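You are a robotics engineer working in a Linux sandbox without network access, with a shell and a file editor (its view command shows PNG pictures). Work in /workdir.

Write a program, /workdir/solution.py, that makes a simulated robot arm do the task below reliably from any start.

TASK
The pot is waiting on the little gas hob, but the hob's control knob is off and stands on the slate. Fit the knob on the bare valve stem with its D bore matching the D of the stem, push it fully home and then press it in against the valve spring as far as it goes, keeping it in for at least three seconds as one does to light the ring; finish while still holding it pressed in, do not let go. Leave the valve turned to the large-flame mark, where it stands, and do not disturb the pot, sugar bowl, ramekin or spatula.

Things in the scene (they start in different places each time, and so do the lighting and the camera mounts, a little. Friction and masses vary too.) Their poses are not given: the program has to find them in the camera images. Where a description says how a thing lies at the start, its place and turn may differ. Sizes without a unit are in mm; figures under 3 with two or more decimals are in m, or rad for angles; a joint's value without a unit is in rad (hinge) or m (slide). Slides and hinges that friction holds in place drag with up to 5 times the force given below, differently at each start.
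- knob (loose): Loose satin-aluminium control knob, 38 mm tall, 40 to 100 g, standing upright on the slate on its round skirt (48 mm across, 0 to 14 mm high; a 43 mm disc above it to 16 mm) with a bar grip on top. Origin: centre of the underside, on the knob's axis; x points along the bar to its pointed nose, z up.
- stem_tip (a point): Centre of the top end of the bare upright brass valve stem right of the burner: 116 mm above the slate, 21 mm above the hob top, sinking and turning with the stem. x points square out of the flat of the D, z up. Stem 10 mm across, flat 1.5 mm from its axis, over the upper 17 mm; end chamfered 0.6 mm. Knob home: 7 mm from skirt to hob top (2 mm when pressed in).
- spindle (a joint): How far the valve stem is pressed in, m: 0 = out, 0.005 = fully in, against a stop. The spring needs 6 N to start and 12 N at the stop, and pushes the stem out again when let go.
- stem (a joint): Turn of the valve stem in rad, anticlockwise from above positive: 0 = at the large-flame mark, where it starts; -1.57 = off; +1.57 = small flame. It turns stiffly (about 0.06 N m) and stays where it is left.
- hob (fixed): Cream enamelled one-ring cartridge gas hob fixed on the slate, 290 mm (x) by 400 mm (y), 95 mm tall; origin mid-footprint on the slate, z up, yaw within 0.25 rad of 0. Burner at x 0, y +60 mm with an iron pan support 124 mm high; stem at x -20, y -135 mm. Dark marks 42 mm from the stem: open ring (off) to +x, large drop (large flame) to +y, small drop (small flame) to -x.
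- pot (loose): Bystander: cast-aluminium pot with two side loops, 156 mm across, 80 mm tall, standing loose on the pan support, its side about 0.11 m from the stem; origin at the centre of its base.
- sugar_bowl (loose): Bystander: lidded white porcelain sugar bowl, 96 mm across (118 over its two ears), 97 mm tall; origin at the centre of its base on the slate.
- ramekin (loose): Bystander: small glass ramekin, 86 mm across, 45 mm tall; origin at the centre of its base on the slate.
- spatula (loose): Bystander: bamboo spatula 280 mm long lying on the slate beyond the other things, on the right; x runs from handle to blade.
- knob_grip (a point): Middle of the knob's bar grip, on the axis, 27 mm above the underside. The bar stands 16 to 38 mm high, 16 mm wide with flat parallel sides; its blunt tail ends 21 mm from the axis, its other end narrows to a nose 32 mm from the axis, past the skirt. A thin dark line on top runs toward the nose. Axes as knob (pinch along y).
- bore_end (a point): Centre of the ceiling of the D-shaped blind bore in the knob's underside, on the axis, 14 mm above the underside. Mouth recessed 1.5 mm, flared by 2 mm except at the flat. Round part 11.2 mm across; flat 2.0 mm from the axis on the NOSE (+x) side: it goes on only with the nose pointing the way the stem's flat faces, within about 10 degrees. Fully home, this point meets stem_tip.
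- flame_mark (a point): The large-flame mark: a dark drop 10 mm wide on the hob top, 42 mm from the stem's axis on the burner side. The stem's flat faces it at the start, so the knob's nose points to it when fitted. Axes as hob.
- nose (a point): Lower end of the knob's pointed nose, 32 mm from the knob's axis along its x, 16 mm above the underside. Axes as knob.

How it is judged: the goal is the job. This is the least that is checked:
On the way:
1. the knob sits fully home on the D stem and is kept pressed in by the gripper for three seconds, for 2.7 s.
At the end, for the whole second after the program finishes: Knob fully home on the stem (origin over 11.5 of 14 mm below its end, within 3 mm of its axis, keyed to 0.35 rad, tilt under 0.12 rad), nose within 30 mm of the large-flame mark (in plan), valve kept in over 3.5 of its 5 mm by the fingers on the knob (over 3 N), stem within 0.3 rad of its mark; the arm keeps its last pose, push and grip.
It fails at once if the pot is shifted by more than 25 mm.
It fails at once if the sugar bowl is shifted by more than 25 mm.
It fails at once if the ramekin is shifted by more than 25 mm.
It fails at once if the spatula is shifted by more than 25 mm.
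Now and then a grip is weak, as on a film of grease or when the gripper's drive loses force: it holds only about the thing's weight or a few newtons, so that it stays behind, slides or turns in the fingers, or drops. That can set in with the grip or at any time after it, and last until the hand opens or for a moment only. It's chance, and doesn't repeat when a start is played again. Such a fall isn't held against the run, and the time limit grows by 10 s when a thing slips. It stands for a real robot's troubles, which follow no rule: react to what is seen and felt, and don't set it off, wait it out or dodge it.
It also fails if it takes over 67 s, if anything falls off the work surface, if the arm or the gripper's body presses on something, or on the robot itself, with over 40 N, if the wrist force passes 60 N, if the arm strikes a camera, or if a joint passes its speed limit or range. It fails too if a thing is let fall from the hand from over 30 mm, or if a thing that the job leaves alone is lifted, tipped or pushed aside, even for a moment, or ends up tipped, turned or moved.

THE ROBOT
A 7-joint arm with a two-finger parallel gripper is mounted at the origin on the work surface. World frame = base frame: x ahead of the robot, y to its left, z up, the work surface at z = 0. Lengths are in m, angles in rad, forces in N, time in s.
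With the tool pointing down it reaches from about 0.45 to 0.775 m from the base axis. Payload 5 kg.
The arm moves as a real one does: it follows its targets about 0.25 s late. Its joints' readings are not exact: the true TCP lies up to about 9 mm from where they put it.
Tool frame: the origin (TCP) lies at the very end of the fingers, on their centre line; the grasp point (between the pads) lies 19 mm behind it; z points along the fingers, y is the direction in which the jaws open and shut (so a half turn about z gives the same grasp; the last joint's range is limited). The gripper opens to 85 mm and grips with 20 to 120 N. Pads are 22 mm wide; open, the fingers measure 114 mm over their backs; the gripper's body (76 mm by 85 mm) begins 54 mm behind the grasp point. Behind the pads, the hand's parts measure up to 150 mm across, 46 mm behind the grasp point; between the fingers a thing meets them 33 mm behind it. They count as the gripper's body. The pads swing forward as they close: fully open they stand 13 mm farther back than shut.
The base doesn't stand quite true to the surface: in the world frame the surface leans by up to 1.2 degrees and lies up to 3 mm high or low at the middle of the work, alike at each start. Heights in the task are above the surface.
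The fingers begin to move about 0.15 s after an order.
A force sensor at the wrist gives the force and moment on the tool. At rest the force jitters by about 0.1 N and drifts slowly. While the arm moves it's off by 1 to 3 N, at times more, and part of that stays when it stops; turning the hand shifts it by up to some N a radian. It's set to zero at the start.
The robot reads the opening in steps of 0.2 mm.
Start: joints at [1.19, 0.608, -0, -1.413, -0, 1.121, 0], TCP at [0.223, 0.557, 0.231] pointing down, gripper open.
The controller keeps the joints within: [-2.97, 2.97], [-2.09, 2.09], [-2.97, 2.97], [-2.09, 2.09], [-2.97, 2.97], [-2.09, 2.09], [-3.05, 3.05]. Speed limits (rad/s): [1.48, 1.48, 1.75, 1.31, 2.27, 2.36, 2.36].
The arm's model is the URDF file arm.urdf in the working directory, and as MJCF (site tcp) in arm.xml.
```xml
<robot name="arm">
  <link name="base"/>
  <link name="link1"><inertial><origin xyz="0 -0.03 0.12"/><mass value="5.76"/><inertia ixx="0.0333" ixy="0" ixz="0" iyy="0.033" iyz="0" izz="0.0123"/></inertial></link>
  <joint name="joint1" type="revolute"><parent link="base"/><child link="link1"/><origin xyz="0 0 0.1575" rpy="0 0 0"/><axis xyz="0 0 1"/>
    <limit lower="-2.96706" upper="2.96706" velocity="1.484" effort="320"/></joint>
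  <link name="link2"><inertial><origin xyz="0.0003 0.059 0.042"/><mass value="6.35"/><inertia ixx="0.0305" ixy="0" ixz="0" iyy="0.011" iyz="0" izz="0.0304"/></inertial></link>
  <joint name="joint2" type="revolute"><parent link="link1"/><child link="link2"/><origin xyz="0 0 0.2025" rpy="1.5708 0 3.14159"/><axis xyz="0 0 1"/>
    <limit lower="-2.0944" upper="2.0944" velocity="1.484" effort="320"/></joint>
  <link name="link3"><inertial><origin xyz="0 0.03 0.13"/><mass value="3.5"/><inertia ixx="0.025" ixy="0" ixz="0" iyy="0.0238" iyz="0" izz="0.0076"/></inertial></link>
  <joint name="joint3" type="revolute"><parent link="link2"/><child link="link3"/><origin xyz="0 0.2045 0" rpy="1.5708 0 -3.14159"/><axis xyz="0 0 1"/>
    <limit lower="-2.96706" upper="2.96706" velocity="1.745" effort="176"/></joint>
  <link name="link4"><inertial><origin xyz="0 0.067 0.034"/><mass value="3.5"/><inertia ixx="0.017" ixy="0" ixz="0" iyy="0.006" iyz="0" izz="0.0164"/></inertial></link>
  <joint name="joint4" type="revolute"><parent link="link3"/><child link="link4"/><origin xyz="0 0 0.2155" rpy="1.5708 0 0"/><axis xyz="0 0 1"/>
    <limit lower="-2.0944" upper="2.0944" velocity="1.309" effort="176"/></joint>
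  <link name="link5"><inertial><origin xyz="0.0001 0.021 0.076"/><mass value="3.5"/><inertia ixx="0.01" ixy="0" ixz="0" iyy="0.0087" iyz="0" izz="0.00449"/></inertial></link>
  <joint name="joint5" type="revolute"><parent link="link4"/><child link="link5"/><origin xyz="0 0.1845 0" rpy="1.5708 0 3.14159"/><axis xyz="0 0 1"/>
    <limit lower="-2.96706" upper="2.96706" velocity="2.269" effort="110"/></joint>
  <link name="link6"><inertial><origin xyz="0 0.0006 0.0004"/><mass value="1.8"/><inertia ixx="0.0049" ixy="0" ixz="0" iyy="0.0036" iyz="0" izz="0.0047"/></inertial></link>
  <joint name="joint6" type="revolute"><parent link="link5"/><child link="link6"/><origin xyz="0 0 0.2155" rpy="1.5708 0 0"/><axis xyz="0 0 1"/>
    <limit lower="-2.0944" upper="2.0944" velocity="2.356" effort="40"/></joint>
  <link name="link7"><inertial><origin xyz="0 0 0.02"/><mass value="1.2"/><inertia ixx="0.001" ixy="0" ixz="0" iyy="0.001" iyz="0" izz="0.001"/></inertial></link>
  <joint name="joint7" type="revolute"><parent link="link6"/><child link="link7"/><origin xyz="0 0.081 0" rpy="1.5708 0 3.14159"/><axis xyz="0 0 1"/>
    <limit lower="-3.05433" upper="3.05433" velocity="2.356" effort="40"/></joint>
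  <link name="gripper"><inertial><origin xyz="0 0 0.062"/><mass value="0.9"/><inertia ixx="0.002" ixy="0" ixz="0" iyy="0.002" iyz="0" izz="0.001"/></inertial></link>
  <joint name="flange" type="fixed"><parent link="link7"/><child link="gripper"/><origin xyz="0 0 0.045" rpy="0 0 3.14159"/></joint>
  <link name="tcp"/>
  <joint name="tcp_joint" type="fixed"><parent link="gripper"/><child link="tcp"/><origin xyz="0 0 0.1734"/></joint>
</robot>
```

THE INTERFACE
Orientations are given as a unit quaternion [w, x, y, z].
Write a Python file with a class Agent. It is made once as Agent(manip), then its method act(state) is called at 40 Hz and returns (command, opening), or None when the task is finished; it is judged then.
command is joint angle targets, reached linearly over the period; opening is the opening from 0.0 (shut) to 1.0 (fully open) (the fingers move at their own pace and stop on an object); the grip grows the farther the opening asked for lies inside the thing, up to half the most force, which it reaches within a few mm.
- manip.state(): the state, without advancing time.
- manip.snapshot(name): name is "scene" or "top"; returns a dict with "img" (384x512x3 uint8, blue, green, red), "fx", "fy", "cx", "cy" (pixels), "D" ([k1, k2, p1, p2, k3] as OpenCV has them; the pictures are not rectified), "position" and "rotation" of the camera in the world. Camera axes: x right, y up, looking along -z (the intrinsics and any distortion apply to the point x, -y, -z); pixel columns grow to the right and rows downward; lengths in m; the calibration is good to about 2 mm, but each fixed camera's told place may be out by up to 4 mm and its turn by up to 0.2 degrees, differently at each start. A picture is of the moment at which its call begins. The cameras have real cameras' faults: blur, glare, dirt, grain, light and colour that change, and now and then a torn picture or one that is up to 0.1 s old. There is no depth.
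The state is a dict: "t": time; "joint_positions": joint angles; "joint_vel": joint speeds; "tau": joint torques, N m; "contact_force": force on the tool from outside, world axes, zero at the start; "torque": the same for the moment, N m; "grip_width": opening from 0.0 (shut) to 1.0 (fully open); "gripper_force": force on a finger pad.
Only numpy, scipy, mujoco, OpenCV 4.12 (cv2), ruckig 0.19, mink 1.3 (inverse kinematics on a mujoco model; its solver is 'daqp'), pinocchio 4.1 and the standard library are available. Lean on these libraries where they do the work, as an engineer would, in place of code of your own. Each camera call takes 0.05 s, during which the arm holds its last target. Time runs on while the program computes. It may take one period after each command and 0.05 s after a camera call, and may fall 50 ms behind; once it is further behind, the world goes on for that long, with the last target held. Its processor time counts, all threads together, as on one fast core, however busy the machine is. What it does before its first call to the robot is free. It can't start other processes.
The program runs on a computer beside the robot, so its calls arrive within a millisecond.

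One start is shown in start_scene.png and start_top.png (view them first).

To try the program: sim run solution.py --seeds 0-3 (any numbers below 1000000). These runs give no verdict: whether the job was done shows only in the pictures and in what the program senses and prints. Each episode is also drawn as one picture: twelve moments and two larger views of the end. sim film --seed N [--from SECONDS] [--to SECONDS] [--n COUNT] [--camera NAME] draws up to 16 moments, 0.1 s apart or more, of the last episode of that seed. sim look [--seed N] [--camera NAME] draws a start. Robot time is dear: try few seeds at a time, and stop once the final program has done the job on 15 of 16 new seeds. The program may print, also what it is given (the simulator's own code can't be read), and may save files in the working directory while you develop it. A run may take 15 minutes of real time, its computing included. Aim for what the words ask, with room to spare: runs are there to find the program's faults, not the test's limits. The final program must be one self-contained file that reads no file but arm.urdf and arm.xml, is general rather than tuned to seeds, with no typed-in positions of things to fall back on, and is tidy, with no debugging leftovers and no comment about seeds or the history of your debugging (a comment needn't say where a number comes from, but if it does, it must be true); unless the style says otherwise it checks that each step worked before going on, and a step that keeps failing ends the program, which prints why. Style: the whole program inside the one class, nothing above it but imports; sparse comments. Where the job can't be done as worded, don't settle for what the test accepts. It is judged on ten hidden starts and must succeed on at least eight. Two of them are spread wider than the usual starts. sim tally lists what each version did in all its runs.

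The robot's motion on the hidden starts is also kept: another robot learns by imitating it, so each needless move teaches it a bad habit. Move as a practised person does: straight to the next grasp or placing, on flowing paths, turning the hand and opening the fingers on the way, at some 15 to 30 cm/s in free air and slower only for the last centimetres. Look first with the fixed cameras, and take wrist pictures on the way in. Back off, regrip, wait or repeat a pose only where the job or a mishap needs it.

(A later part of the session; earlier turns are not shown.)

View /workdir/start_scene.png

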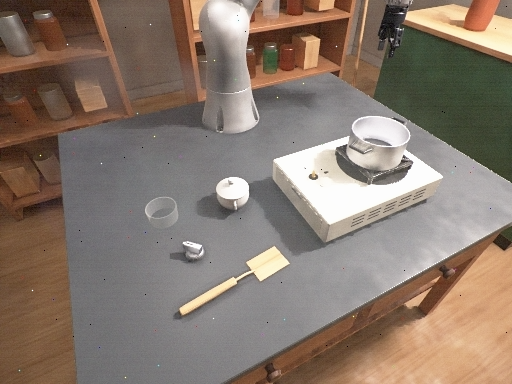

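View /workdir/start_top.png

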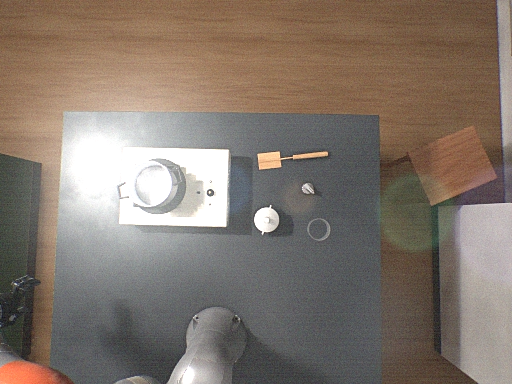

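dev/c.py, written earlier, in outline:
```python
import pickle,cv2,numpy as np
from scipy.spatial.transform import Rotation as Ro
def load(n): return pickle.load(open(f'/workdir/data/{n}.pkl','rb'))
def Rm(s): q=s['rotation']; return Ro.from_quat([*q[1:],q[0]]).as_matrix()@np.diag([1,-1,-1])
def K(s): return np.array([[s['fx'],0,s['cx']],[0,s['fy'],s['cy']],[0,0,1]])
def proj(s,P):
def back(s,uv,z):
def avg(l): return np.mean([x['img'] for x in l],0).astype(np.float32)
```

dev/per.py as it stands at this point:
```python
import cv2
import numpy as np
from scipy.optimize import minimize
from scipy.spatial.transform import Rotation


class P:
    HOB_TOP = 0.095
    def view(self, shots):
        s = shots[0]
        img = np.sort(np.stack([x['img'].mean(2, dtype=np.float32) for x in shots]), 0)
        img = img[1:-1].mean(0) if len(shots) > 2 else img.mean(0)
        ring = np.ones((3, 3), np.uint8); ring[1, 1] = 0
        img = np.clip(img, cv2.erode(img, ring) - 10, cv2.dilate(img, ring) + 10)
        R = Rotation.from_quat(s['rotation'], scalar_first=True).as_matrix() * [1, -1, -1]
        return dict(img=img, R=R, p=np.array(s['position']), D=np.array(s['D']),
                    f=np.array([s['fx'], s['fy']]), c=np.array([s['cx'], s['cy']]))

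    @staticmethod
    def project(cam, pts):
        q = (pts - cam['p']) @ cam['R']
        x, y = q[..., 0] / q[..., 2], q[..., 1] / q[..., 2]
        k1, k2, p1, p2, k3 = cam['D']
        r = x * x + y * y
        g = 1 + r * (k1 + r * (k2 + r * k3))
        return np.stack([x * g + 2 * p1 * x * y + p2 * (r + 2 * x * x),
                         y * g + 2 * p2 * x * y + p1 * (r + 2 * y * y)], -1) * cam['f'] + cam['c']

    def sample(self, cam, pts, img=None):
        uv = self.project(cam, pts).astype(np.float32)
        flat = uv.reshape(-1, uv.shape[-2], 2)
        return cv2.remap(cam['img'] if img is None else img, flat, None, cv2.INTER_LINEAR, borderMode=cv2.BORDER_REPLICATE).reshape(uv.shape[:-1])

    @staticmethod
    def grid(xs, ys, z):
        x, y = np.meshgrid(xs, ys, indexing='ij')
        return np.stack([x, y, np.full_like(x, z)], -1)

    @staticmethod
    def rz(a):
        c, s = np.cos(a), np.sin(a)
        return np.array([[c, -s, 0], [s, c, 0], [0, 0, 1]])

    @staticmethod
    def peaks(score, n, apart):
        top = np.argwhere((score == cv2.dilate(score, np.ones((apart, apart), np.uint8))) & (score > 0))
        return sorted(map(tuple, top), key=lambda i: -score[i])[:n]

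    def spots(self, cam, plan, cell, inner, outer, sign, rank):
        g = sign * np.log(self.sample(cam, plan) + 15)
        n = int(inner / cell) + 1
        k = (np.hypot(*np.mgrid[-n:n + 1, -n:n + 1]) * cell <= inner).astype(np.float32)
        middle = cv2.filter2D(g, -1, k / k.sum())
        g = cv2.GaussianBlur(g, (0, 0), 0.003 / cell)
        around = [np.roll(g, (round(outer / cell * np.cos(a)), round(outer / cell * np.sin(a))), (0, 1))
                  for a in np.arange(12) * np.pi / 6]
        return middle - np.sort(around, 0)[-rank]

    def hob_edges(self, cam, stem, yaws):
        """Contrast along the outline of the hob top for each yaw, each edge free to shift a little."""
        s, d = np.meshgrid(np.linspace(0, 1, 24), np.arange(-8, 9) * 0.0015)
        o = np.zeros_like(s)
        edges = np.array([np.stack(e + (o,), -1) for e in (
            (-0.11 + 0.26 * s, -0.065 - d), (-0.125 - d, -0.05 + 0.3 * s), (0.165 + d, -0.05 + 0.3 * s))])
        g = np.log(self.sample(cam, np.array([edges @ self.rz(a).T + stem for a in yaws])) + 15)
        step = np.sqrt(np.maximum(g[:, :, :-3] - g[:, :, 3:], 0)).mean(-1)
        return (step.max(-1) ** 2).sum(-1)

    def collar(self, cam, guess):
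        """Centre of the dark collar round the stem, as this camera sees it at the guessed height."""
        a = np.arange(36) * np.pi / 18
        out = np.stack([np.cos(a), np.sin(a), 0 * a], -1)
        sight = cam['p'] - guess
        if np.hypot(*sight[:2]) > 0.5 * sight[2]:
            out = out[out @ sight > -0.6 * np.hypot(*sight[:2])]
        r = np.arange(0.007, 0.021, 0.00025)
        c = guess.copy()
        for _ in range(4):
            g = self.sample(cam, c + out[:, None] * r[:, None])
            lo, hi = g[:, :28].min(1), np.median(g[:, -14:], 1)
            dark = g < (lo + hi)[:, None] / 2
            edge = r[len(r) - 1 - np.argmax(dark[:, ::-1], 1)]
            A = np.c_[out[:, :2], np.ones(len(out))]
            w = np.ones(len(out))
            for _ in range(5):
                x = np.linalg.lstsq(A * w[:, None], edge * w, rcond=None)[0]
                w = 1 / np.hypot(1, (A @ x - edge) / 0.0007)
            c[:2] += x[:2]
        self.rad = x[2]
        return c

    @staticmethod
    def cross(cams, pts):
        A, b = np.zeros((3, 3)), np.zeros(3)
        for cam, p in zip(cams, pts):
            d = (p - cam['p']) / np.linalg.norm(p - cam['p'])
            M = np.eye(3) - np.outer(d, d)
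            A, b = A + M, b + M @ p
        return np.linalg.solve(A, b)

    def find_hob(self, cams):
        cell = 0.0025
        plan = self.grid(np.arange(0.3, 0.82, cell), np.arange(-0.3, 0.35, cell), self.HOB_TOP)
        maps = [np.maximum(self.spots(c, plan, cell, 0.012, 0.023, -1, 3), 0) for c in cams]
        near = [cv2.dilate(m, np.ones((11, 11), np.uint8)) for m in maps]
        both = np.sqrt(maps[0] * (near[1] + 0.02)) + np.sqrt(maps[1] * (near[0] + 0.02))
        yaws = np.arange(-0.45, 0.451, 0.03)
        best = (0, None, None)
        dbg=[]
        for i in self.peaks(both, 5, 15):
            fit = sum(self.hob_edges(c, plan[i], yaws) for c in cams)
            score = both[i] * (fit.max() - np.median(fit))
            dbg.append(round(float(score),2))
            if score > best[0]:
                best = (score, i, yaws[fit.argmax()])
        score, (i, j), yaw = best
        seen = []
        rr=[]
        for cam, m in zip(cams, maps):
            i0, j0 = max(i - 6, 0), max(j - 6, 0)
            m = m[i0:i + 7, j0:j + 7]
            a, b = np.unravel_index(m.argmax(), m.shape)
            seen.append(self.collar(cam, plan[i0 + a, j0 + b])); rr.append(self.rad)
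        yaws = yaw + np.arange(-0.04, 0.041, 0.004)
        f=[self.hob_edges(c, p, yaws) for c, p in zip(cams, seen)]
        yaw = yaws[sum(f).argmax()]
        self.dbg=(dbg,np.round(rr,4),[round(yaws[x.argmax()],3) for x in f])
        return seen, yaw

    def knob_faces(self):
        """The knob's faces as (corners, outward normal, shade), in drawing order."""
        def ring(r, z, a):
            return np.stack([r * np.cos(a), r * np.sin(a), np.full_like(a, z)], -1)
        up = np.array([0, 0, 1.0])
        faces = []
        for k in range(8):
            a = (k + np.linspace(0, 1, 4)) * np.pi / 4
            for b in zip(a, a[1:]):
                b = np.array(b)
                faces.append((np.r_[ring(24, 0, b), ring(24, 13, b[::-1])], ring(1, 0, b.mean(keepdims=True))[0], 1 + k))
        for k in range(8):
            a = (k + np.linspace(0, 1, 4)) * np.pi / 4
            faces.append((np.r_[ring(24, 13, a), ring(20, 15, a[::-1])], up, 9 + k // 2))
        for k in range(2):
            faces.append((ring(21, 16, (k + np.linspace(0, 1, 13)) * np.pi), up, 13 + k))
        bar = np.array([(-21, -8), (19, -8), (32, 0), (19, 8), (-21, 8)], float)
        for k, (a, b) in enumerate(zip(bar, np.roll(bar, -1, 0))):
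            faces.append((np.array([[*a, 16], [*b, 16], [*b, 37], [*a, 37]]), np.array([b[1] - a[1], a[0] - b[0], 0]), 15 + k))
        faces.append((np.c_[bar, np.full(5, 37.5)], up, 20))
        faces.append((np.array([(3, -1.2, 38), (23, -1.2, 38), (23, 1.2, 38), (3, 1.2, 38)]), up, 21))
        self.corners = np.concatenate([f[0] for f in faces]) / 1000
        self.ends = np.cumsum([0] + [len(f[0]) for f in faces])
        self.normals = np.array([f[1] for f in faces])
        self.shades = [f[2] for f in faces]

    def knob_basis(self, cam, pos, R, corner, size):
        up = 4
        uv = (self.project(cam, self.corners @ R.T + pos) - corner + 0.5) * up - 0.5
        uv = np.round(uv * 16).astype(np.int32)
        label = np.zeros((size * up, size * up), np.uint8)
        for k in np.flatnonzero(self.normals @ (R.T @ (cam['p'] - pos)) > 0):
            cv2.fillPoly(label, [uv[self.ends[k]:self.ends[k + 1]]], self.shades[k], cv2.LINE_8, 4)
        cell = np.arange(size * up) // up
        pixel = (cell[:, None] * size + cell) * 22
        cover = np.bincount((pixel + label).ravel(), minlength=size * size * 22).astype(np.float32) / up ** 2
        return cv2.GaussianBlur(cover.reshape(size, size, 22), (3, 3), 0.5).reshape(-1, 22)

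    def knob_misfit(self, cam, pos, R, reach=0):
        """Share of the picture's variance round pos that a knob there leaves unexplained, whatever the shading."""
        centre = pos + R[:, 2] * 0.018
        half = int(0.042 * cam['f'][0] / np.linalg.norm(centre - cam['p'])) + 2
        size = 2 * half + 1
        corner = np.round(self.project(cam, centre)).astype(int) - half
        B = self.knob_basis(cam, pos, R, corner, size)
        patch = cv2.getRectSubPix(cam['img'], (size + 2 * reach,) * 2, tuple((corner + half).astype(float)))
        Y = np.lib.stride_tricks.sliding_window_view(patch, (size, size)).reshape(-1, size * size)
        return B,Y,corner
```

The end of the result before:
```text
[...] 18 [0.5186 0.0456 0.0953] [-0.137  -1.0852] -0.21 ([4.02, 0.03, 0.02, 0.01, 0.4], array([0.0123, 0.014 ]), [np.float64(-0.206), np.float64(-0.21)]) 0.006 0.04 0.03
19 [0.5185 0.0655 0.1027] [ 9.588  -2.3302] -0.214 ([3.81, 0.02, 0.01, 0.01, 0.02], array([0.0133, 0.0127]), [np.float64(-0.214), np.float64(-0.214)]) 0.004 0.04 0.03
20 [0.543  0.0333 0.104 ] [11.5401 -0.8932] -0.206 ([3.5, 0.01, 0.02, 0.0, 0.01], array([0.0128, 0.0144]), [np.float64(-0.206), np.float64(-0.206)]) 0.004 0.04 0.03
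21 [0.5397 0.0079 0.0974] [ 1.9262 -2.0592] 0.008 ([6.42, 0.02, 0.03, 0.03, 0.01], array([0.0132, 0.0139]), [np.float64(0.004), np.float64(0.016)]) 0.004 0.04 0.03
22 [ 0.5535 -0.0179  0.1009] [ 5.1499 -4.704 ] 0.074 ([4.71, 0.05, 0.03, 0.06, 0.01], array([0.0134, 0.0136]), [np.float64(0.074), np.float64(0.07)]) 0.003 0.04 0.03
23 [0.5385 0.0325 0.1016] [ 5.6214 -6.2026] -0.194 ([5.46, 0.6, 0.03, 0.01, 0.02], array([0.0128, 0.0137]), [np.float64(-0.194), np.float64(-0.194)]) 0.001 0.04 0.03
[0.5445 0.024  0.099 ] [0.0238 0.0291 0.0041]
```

```bash
cd /workdir; python - <<'E'
s=open('dev/per.py').read()
s=s[:s.index("    def knob_misfit")]+'''    def knob_window(self, cam, pos, R):
        centre = pos + R[:, 2] * 0.018
        half = int(0.04 * cam['f'][0] / np.linalg.norm(centre - cam['p'])) + 2
        return np.round(self.project(cam, centre)).astype(int) - half, 2 * half + 1

    def knob_misfit(self, cam, pos, R, window, reach=0):
        """Share of the window's variance that a knob at pos leaves unexplained, whatever its shading, for each pixel shift."""
        corner, size = window
        B = self.knob_basis(cam, pos, R, corner, size)
        patch = cv2.getRectSubPix(cam['img'], (size + 2 * reach,) * 2, tuple(corner + (size - 1) / 2))
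        rim = np.median(np.r_[patch[0], patch[-1], patch[:, 0], patch[:, -1]])
        patch = np.where(patch < rim, 0.3 * (patch - rim), patch - rim)
        patch = np.arcsinh(patch / (0.4 * np.percentile(patch, 95) + 2))
        Y = np.lib.stride_tricks.sliding_window_view(patch, (size, size)).reshape(-1, size * size)
        Y = Y - Y.mean(1, keepdims=True)
        b = Y @ B
        fit = (b * np.linalg.solve(B.T @ B + 0.05 * np.eye(22), b.T).T).sum(1)
        return (1 - fit / (Y * Y).sum(1)).reshape(2 * reach + 1, -1)

    def shifted(self, cam, pos, duv):
        J = (self.project(cam, pos + 0.001 * np.eye(3)[:2]) - self.project(cam, pos)).T / 0.001
        return pos + np.r_[np.linalg.solve(J, duv), 0]

    def fit_knob(self, cams, guess):
        yaws = np.arange(24) * np.pi / 12
        cost, at = np.zeros((2, 24)), np.zeros((2, 24, 3))
        for c, (cam, reach) in enumerate(zip(cams, (2, 5))):
            window = self.knob_window(cam, guess, np.eye(3))
            for k, a in enumerate(yaws):
                m = self.knob_misfit(cam, guess, self.rz(a), window, reach)
                v, u = np.unravel_index(m.argmin(), m.shape)
                cost[c, k], at[c, k] = m.min(), self.shifted(cam, guess, (u - reach, v - reach))
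        total = np.log(cost).sum(0)
        k = total.argmin()
        back = (k + np.arange(11, 14)) % 24
        fits = []
        for k in (k, back[total[back].argmin()]):
            windows = [self.knob_window(cam, p, np.eye(3)) for cam, p in zip(cams, at[:, total.argmin()])]
            def parts(x):
                return [self.knob_misfit(cam, p + np.r_[x[1 + 2 * c:3 + 2 * c], 0] * 0.002, self.rz(yaws[k] + 0.12 * x[0]), w).item()
                        for c, (cam, p, w) in enumerate(zip(cams, at[:, k], windows))]
            r = minimize(lambda x: np.log(parts(x)).sum(), np.zeros(5), method='Nelder-Mead',
                         options=dict(initial_simplex=np.r_[np.zeros((1, 5)), np.eye(5)], maxfev=90, xatol=0.1, fatol=0.005))
            fits.append((r.fun, yaws[k] + 0.12 * r.x[0], at[:, k] + np.c_[r.x[1:].reshape(2, 2), [0, 0]] * 0.002, parts(r.x)))
        fits.sort(key=lambda f: f[0])
        return fits

    def knob_spots(self, cams, hob, hyaw):
        cell = 0.003
        plan = self.grid(np.arange(0.2, 0.85, cell), np.arange(-0.62, 0.2, cell), 0.02)
        score = self.spots(cams[0], plan, cell, 0.02, 0.036, 1, 2)
        return [(plan[i]*[1,1,0], score[i]) for i in self.peaks(score, 4, 13)]
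'''
open('dev/per.py','w').write(s)
E
cat > dev/t2.py <<'E'
import sys,time; sys.path.insert(0,'dev')
from c import *; from per import P
np.set_printoptions(precision=4,suppress=True,linewidth=200)
p=P(); p.knob_faces(); Z=[]; T=[]
for n in range(24):
    d=load(n); cams=[p.view(d[c][:4]) for c in('top','scene')]
    seen,yaw=p.find_hob(cams); X=p.cross(cams,seen)
    sp=p.knob_spots(cams,X,yaw); G=back(d['top'][0],KT[n],.02)
    t=time.process_time()
    g=min(sp,key=lambda s:np.linalg.norm(s[0]-G))[0]
    f=p.fit_knob(cams,g); Kp=p.cross(cams,f[0][2]); Z.append(np.r_[X-Kp])
    print(n,[(round(float(s),2),int(np.linalg.norm((a-G)[:2])*1000)) for a,s in sp],Kp,np.round([f[0][1],(f[1][1]-f[0][1])%6.283,f[1][0]-f[0][0]],2),np.round(f[0][3],2),np.round(f[1][3],2),round(time.process_time()-t,2))
    row=[]
    for cam,pos in zip(cams,f[0][2]):
        uv=p.project(cam,pos+[0,0,.018]); im=crop(np.dstack([cam['img']]*3),uv,16,8)
        q=(p.project(cam,p.corners@p.rz(f[0][1]).T+pos)-(uv.astype(int)-15)+.5)*8-.5
        for k in (-2,): cv2.polylines(im,[np.int32(q[p.ends[k-1]:p.ends[k]])],True,(0,0,255),1)
        a=np.linspace(0,6.283,30)
        for z in(0,.014):
            q=(p.project(cam,np.c_[.024*np.cos(a),.024*np.sin(a),0*a+z]+pos)-(uv.astype(int)-15)+.5)*8-.5; cv2.polylines(im,[np.int32(q)],True,(0,255,0),1)
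        row.append(im)
    T.append(np.hstack(row))
cv2.imwrite('dev/knob.png',np.vstack([np.hstack(T[i*4:i*4+4]) for i in range(6)]))
Z=np.array(Z); A=np.c_[Z[:,:2],np.ones(24)]; x=np.linalg.lstsq(A,Z[:,2],rcond=None)[0]; print(Z[:,2],x,(A@x-Z[:,2]).std())
E
OMP_NUM_THREADS=1 python dev/t2.py
```

View /workdir/dev/knob.png

```text
0 [(0.66, 3), (0.24, 254), (0.23, 248), (0.15, 568)] [ 0.5345 -0.3601  0.0072] [6.01 3.12 0.81] [0.1 0.1] [0.16 0.14] 0.13
1 [(0.33, 4), (0.18, 150), (0.12, 125), (0.11, 255)] [ 0.6737 -0.2407 -0.0121] [1.77 3.11 0.63] [0.14 0.15] [0.17 0.22] 0.13
2 [(0.72, 5), (0.31, 285), (0.25, 278), (0.16, 274)] [ 0.5076 -0.3227  0.004 ] [2.92 3.16 0.64] [0.13 0.16] [0.17 0.22] 0.12
3 [(0.68, 2), (0.3, 297), (0.27, 290), (0.12, 168)] [ 0.443  -0.2478  0.0002] [1.61 3.1  0.84] [0.08 0.2 ] [0.14 0.25] 0.13
4 [(0.56, 6), (0.22, 368), (0.17, 392), (0.14, 374)] [ 0.3597 -0.3604  0.0006] [3.92 3.13 0.57] [0.09 0.22] [0.12 0.29] 0.13
5 [(0.68, 0), (0.3, 223), (0.25, 195), (0.16, 113)] [ 0.5535 -0.3289 -0.0046] [0.88 3.07 0.58] [0.13 0.22] [0.2  0.25] 0.14
6 [(1.0, 6), (0.51, 354), (0.27, 205), (0.23, 166)] [ 0.6024 -0.1591 -0.0005] [4.74 3.1  0.35] [0.2  0.22] [0.22 0.28] 0.12
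7 [(0.6, 4), (0.22, 271), (0.18, 280), (0.15, 262)] [ 0.4471 -0.2356  0.002 ] [5.67 3.19 0.57] [0.1  0.17] [0.16 0.18] 0.12
8 [(0.36, 4), (0.11, 270), (0.1, 188), (0.1, 266)] [ 0.4882 -0.2766  0.0073] [1.02 3.13 0.4 ] [0.23 0.21] [0.28 0.25] 0.11
9 [(0.79, 8), (0.3, 332), (0.29, 319), (0.14, 284)] [ 0.4132 -0.2095 -0.0044] [5.56 3.06 0.45] [0.09 0.14] [0.14 0.15] 0.14
10 [(0.19, 4), (0.15, 234), (0.14, 256), (0.07, 83)] [ 0.4889 -0.3443 -0.0023] [4.49 3.14 0.42] [0.33 0.17] [0.32 0.27] 0.13
11 [(0.71, 5), (0.25, 409), (0.23, 366), (0.2, 362)] [ 0.4559 -0.4129 -0.0037] [1.63 3.08 0.79] [0.06 0.15] [0.1  0.19] 0.12
12 [(0.61, 2), (0.16, 326), (0.12, 305), (0.11, 302)] [ 0.4414 -0.2874 -0.0038] [4.3  3.11 0.61] [0.11 0.16] [0.13 0.24] 0.14
13 [(0.52, 351), (0.52, 356), (0.38, 3), (0.21, 260)] [ 0.5496 -0.1645  0.0161] [3.42 3.11 0.24] [0.18 0.41] [0.24 0.4 ] 0.13
14 [(0.42, 5), (0.23, 234), (0.14, 159), (0.09, 276)] [ 0.5972 -0.2079  0.0036] [2.79 3.16 0.74] [0.18 0.11] [0.23 0.17] 0.12
15 [(0.63, 4), (0.18, 346), (0.15, 365), (0.12, 382)] [ 0.3983 -0.4774 -0.0034] [0.41 3.08 0.45] [0.11 0.31] [0.17 0.33] 0.12
16 [(0.56, 4), (0.31, 538), (0.19, 316), (0.14, 140)] [ 0.4427 -0.3265 -0.004 ] [3.37 3.14 0.32] [0.14 0.31] [0.17 0.34] 0.12
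17 [(0.59, 5), (0.21, 222), (0.21, 219), (0.14, 217)] [ 0.5241 -0.2768 -0.0107] [4.96 3.22 0.67] [0.1  0.18] [0.13 0.26] 0.13
18 [(0.36, 1), (0.08, 160), (0.08, 116), (0.07, 176)] [ 0.5403 -0.3507 -0.0052] [0.48 3.22 0.24] [0.19 0.19] [0.2  0.24] 0.13
19 [(0.77, 2), (0.23, 308), (0.2, 296), (0.17, 295)] [ 0.48   -0.4035  0.0047] [1.29 3.17 0.77] [0.09 0.1 ] [0.12 0.15] 0.13
20 [(0.66, 1), (0.23, 305), (0.21, 338), (0.17, 324)] [ 0.3971 -0.3493  0.0061] [0.06 3.12 0.4 ] [0.11 0.35] [0.14 0.4 ] 0.12
21 [(0.67, 7), (0.2, 231), (0.18, 254), (0.17, 248)] [ 0.4921 -0.3646 -0.0012] [0.04 3.07 0.81] [0.1  0.13] [0.15 0.19] 0.13
22 [(0.64, 3), (0.31, 246), (0.28, 279), (0.08, 597)] [ 0.4919 -0.4025  0.0014] [-0.05  3.17  0.95] [0.07 0.11] [0.14 0.14] 0.14
23 [(0.72, 1), (0.35, 435), (0.23, 298), (0.19, 267)] [ 0.5008 -0.225   0.0033] [4.63 3.08 0.76] [0.08 0.22] [0.14 0.26] 0.14
[0.1002 0.1042 0.099  0.0988 0.0985 0.1028 0.1026 0.099  0.0984 0.098  0.0994 0.103  0.0985 0.082  0.0976 0.1003 0.0994 0.1017 0.1005 0.098  0.0979 0.0985 0.0996 0.0983] [-0.019   0.0206  0.0932] 0.003535413504247363
```

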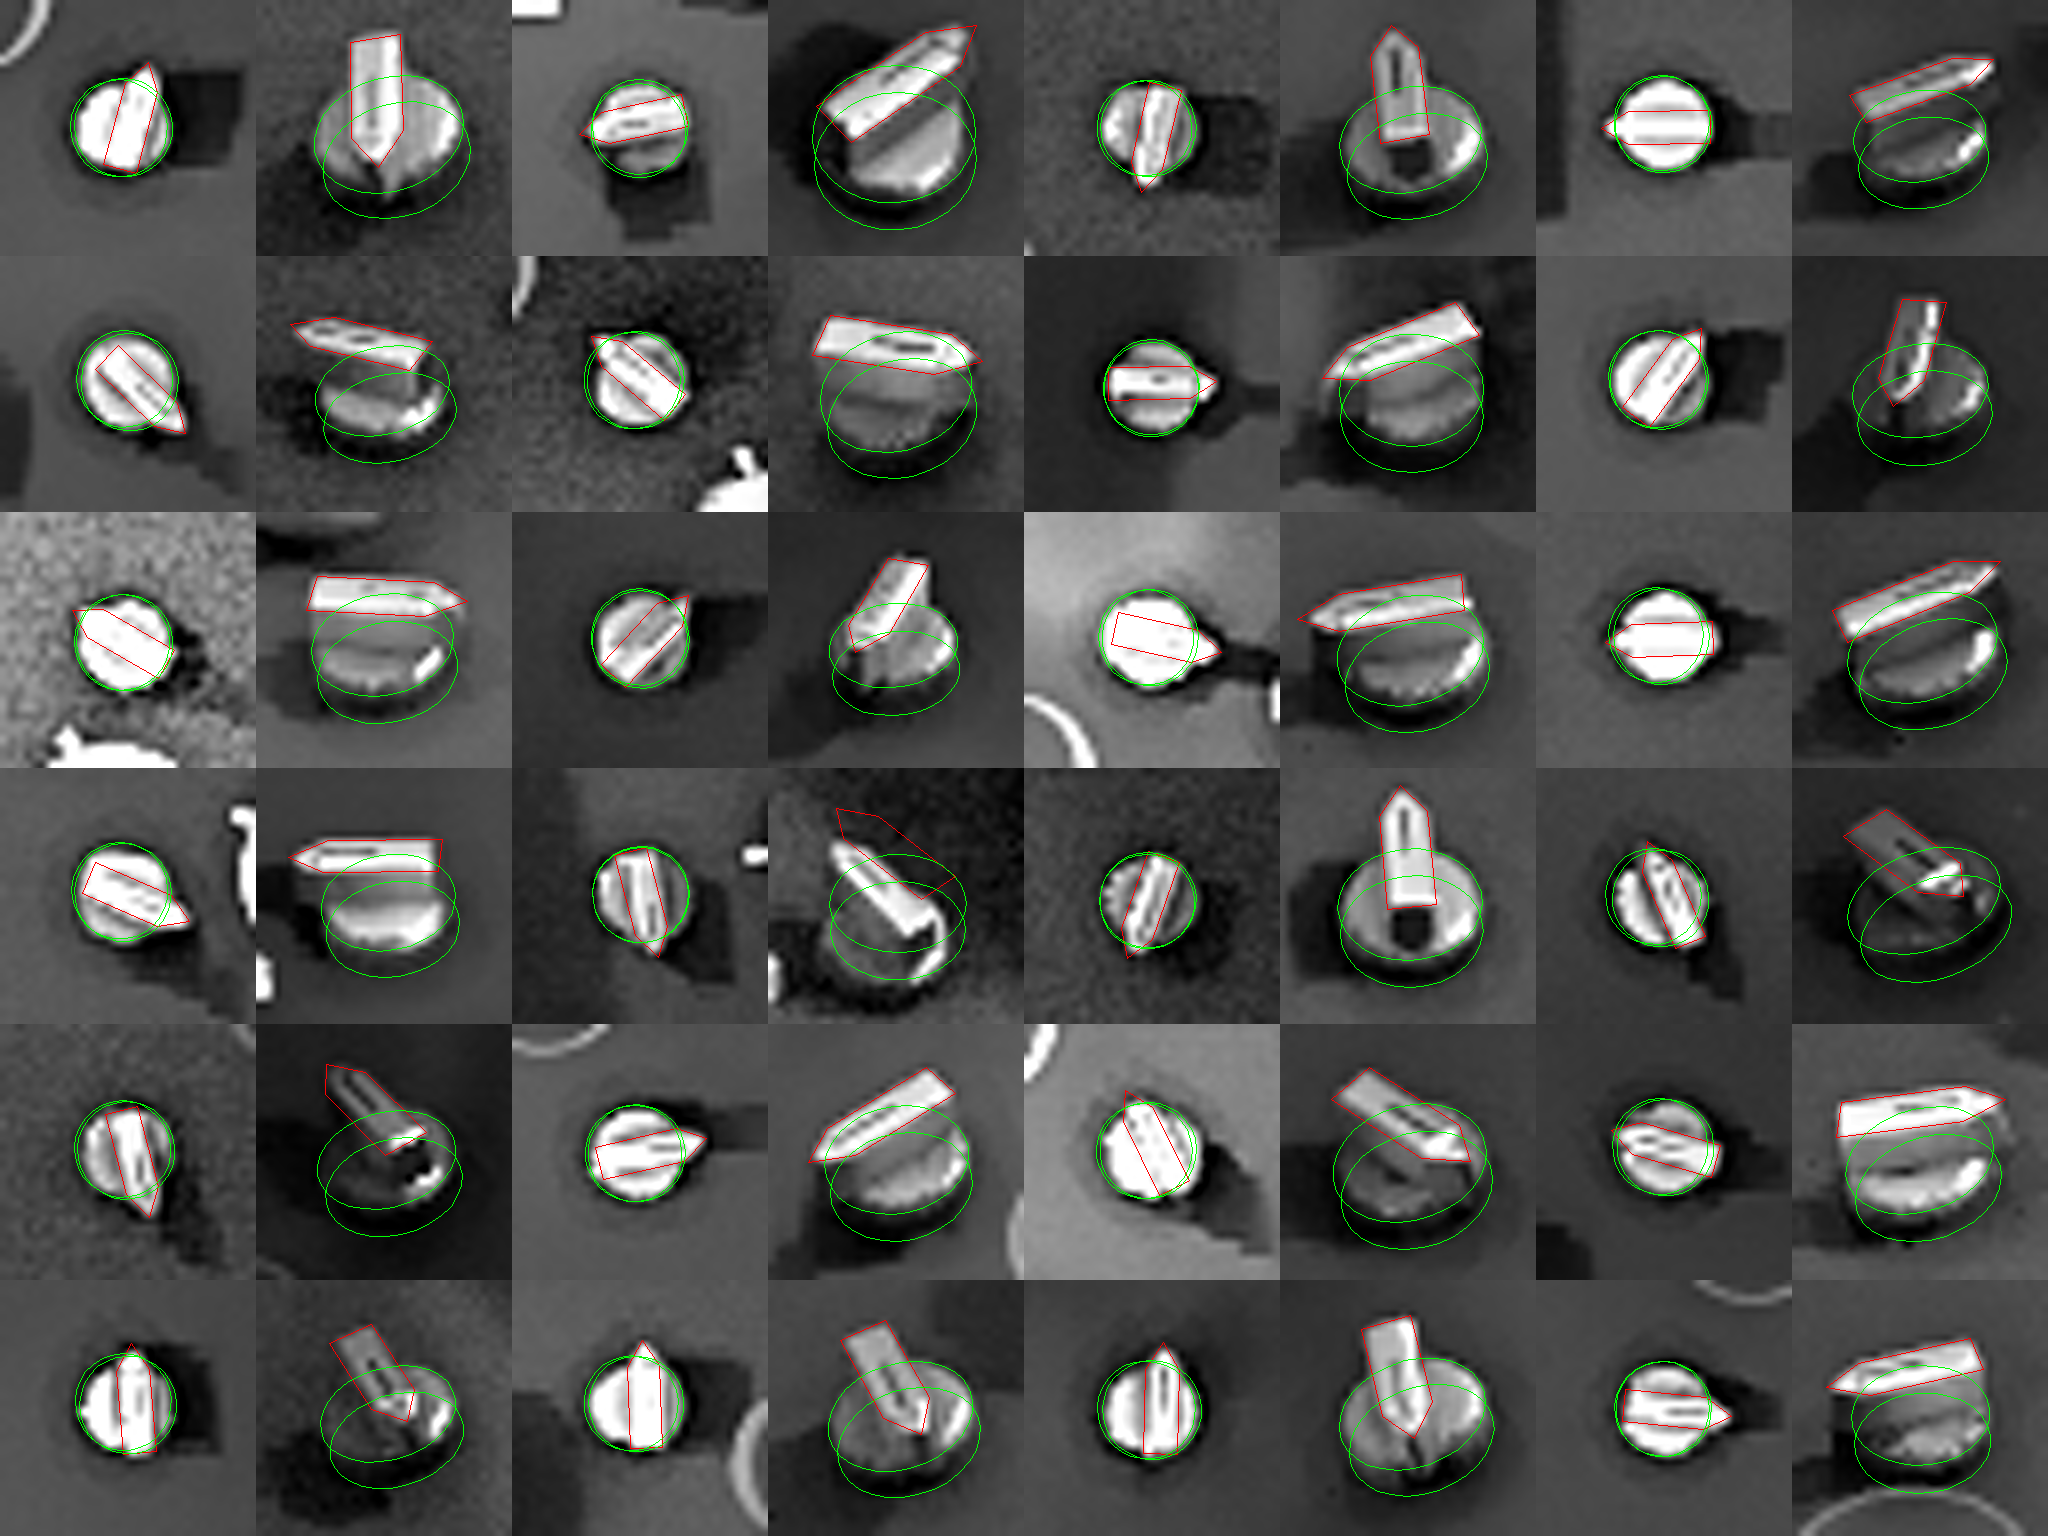

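```bash
cd /workdir; python - <<'E'
s=open('dev/per.py').read()
s=s.replace("class P:","import mink, mujoco, pickle, ruckig\nfrom scipy.interpolate import BSpline\nclass Agent:")
s+='''
    DT = 0.025
    def __init__(self, manip):
        self.manip = manip
        self.model = mujoco.MjModel.from_xml_path('arm.xml')
        self.ik = mink.Configuration(self.model)
        self.fk = mink.Configuration(self.model)
        self.hand = mink.FrameTask('tcp', 'site', position_cost=1.0, orientation_cost=0.5)
        self.elbow = mink.PostureTask(self.model, cost=[0, 0, 0.05, 0, 0, 0, 0])
        self.elbow.set_target(np.zeros(7))
        self.limits = [mink.ConfigurationLimit(self.model)]
        self.knob_faces()
        self.job = self.run()
        self.log = []; self.pics = {}; self.tag = 0

    def act(self, state):
        self.state = state
        self.fk.update(np.array(state['joint_positions']))
        T = self.fk.get_transform_frame_to_world('tcp', 'site')
        self.tcp, self.R = T.translation(), T.rotation().as_matrix()
        self.force = np.array(state['contact_force'])
        r = next(self.job, None)
        self.log.append(np.r_[state['t'], self.tag, self.pos, self.tcp, self.force, state['torque'], state['grip_width']*85, state['gripper_force'], self.yaw, np.arctan2(self.R[1,0],self.R[0,0])])
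        if r is None:
            name = 'data/run_%.0f_%.0f.pkl' % tuple(self.stem[:2]*1e4)
            print(name)
            pickle.dump((np.array(self.log), self.pics), open(name, 'wb'))
        return r

    def command(self):
        R = self.rz(self.yaw) @ np.diag([1.0, -1, -1])
        self.hand.set_target(mink.SE3.from_rotation_and_translation(mink.SO3.from_matrix(R), self.pos))
        for _ in range(2):
            self.ik.integrate_inplace(mink.solve_ik(self.ik, [self.hand, self.elbow], 1.0, 'daqp', 1e-6, limits=self.limits), 1.0)
        return self.ik.q.copy(), self.opening

    def wait(self, t):
        for _ in range(round(t / self.DT)):
            yield self.command()

    def glide(self, points, yaw=None, speed=0.28, turn=(0, 1)):
        pts = np.array([self.pos, *points])
        k = min(2, len(pts) - 1)
        curve = BSpline(np.r_[[0] * k, np.linspace(0, 1, len(pts) - k + 1), [1] * k], pts, k)(np.linspace(0, 1, 300))
        s = np.r_[0, np.cumsum(np.linalg.norm(np.diff(curve, axis=0), axis=1))]
        inp, traj = ruckig.InputParameter(1), ruckig.Trajectory(1)
        inp.target_position = [s[-1]]
        inp.max_velocity, inp.max_acceleration, inp.max_jerk = [speed], [0.5], [3.0]
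        ruckig.Ruckig(1).calculate(inp, traj)
        y0 = self.yaw
        for t in np.arange(self.DT, traj.duration + self.DT, self.DT):
            d = traj.at_time(min(t, traj.duration))[0][0]
            self.pos = np.array([np.interp(d, s, c) for c in curve.T])
            if yaw is not None:
                u = np.clip((d / s[-1] - turn[0]) / (turn[1] - turn[0]), 0, 1)
                self.yaw = y0 + (yaw - y0) * u * u * (3 - 2 * u)
            yield self.command()

    def shots(self, name, cams=('scene',), n=3):
        self.pics[name] = dict(tcp=self.tcp, R=self.R, **{c: [self.manip.snapshot(c) for _ in range(n)] for c in cams})
        return [self.view(self.pics[name][c]) for c in cams]

    def run(self):
        self.ik.update(np.array(self.state['joint_positions']))
        self.pos, self.yaw, self.opening = self.tcp.copy(), np.arctan2(self.R[1, 0], self.R[0, 0]), 1.0
        cams = self.shots('start', ('top', 'scene'), 4)
        seen, hyaw = self.find_hob(cams)
        self.stem = stem = np.mean(seen, 0)
        g = self.knob_spots(cams, stem, hyaw)[0][0]
        f = self.fit_knob(cams, g)[0]
        knob, kyaw = 0.7 * f[2][0] + 0.3 * f[2][1], f[1]
        self.pics['est'] = dict(seen=seen, hyaw=hyaw, knob=f[2], kyaw=kyaw)
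        az = lambda p: np.arctan2(p[1], p[0])
        c = self.yaw - az(self.pos)
        opts = []
        for k in range(-4, 5):
            for m in range(-2, 3):
                a, b = kyaw + k * np.pi, hyaw + np.pi / 2 + k * np.pi + 2 * np.pi * m
                qa, qb = az(knob) + c - a, az(stem) + c - b
                if max(abs(qa), abs(qb)) < 2.9:
                    opts.append((0.3 * abs(qa) + abs(qb - qa), a, b, qa, qb))
        _, a, b, qa, qb = min(opts)
        print(knob, kyaw, stem, hyaw, c, qa, qb)
        def polar(u, z):
            t = az(self.pos) * (1 - u) + az(knob) * u
            r = np.hypot(*self.pos[:2]) * (1 - u) + np.hypot(*knob[:2]) * u
            return np.array([r * np.cos(t), r * np.sin(t), z])
        self.opening = 0.58
        self.tag = 1
        yield from self.glide([polar(0.2, 0.275), polar(0.5, 0.29), polar(0.75, .27), polar(1, 0.21), polar(1, 0.1), polar(1, 0.024)], a, turn=(0, 0.8))
        self.tag = 2
        yield from self.wait(0.5)
        self.shots('open')
        self.opening = 0.0
        self.tag = 3
        yield from self.wait(1.0)
        self.shots('grip')
        g = self.tcp.copy()
        hover = np.r_[stem[:2], g[2] + 0.116 + 0.022]
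        self.tag = 4
        yield from self.glide([[*g[:2], 0.1], [*g[:2], 0.19], (g + hover) / 2 * [1, 1, 0] + [0, 0, 0.2], hover + [0, 0, 0.02], hover], b, speed=0.2, turn=(0.15, 0.95))
        self.tag = 5
        yield from self.wait(0.8)
        self.shots('hover', ('top', 'scene'))
        yield from self.wait(0.2)
        f0 = self.force.copy()
        self.tag = 6
        while self.force[2] - f0[2] < 2.0 and self.pos[2] > hover[2] - 0.042:
            self.pos[2] -= 0.008 * self.DT
            yield self.command()
        self.tag = 7
        yield from self.wait(0.8)
        self.shots('touch')
        self.tag = 8
        while self.force[2] - f0[2] < 18.0 and self.pos[2] > hover[2] - 0.046 and np.linalg.norm(self.force) < 25:
            self.pos[2] -= 0.004 * self.DT
            yield self.command()
        self.tag = 9
        yield from self.wait(0.8)
        self.shots('press')
'''
open('dev/exp1.py','w').write(s)
E
sim run dev/exp1.py --seeds 0-2; ls pics
```

```text
seed 0: ran (19.42 s, 0.22 s of it while the program computed)
  peaks (forces smoothed over 0.04 s; joint_speed as a share of its limit): {'wrist_N': 25.83, 'joint_speed': 0.35}
  printed:
    [ 0.53336282 -0.360211    0.        ] 5.998388707504417 [0.524872   0.00380695 0.095     ] -0.24000000000000024 -2.8755077763120696e-05 -0.3092279230282081 -1.3235721073008153
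    data/run_5249_38.pkl
seed 1: ran (20.22 s, 0.22 s of it while the program computed)
  peaks (forces smoothed over 0.04 s; joint_speed as a share of its limit): {'wrist_N': 34.35, 'joint_speed': 0.33}
  printed:
    [ 0.67518444 -0.24011977  0.        ] 1.7860733428293543 [0.58042727 0.06255139 0.095     ] 0.22399999999999926 6.016224083360555e-06 1.0138385856426368 1.4541558595794388
    data/run_5804_626.pkl
seed 2: ran (18.77 s, 0.2 s of it while the program computed)
  peaks (forces smoothed over 0.04 s; joint_speed as a share of its limit): {'wrist_N': 29.92, 'joint_speed': 0.64}
  printed:
    [ 0.50688523 -0.32279917  0.        ] 2.9222671236054225 [0.51051063 0.00380247 0.095     ] -0.2020000000000003 9.993294937116204e-06 -0.34772479292088443 1.7802545557575062
    data/run_5105_38.pkl
seed 0 drawn, picture: /workdir/pics/film_27_0.png
seed 1 drawn, picture: /workdir/pics/film_27_1.png
seed 2 drawn, picture: /workdir/pics/film_27_2.png
3 run
film_27_0.png
film_27_1.png
film_27_2.png
```

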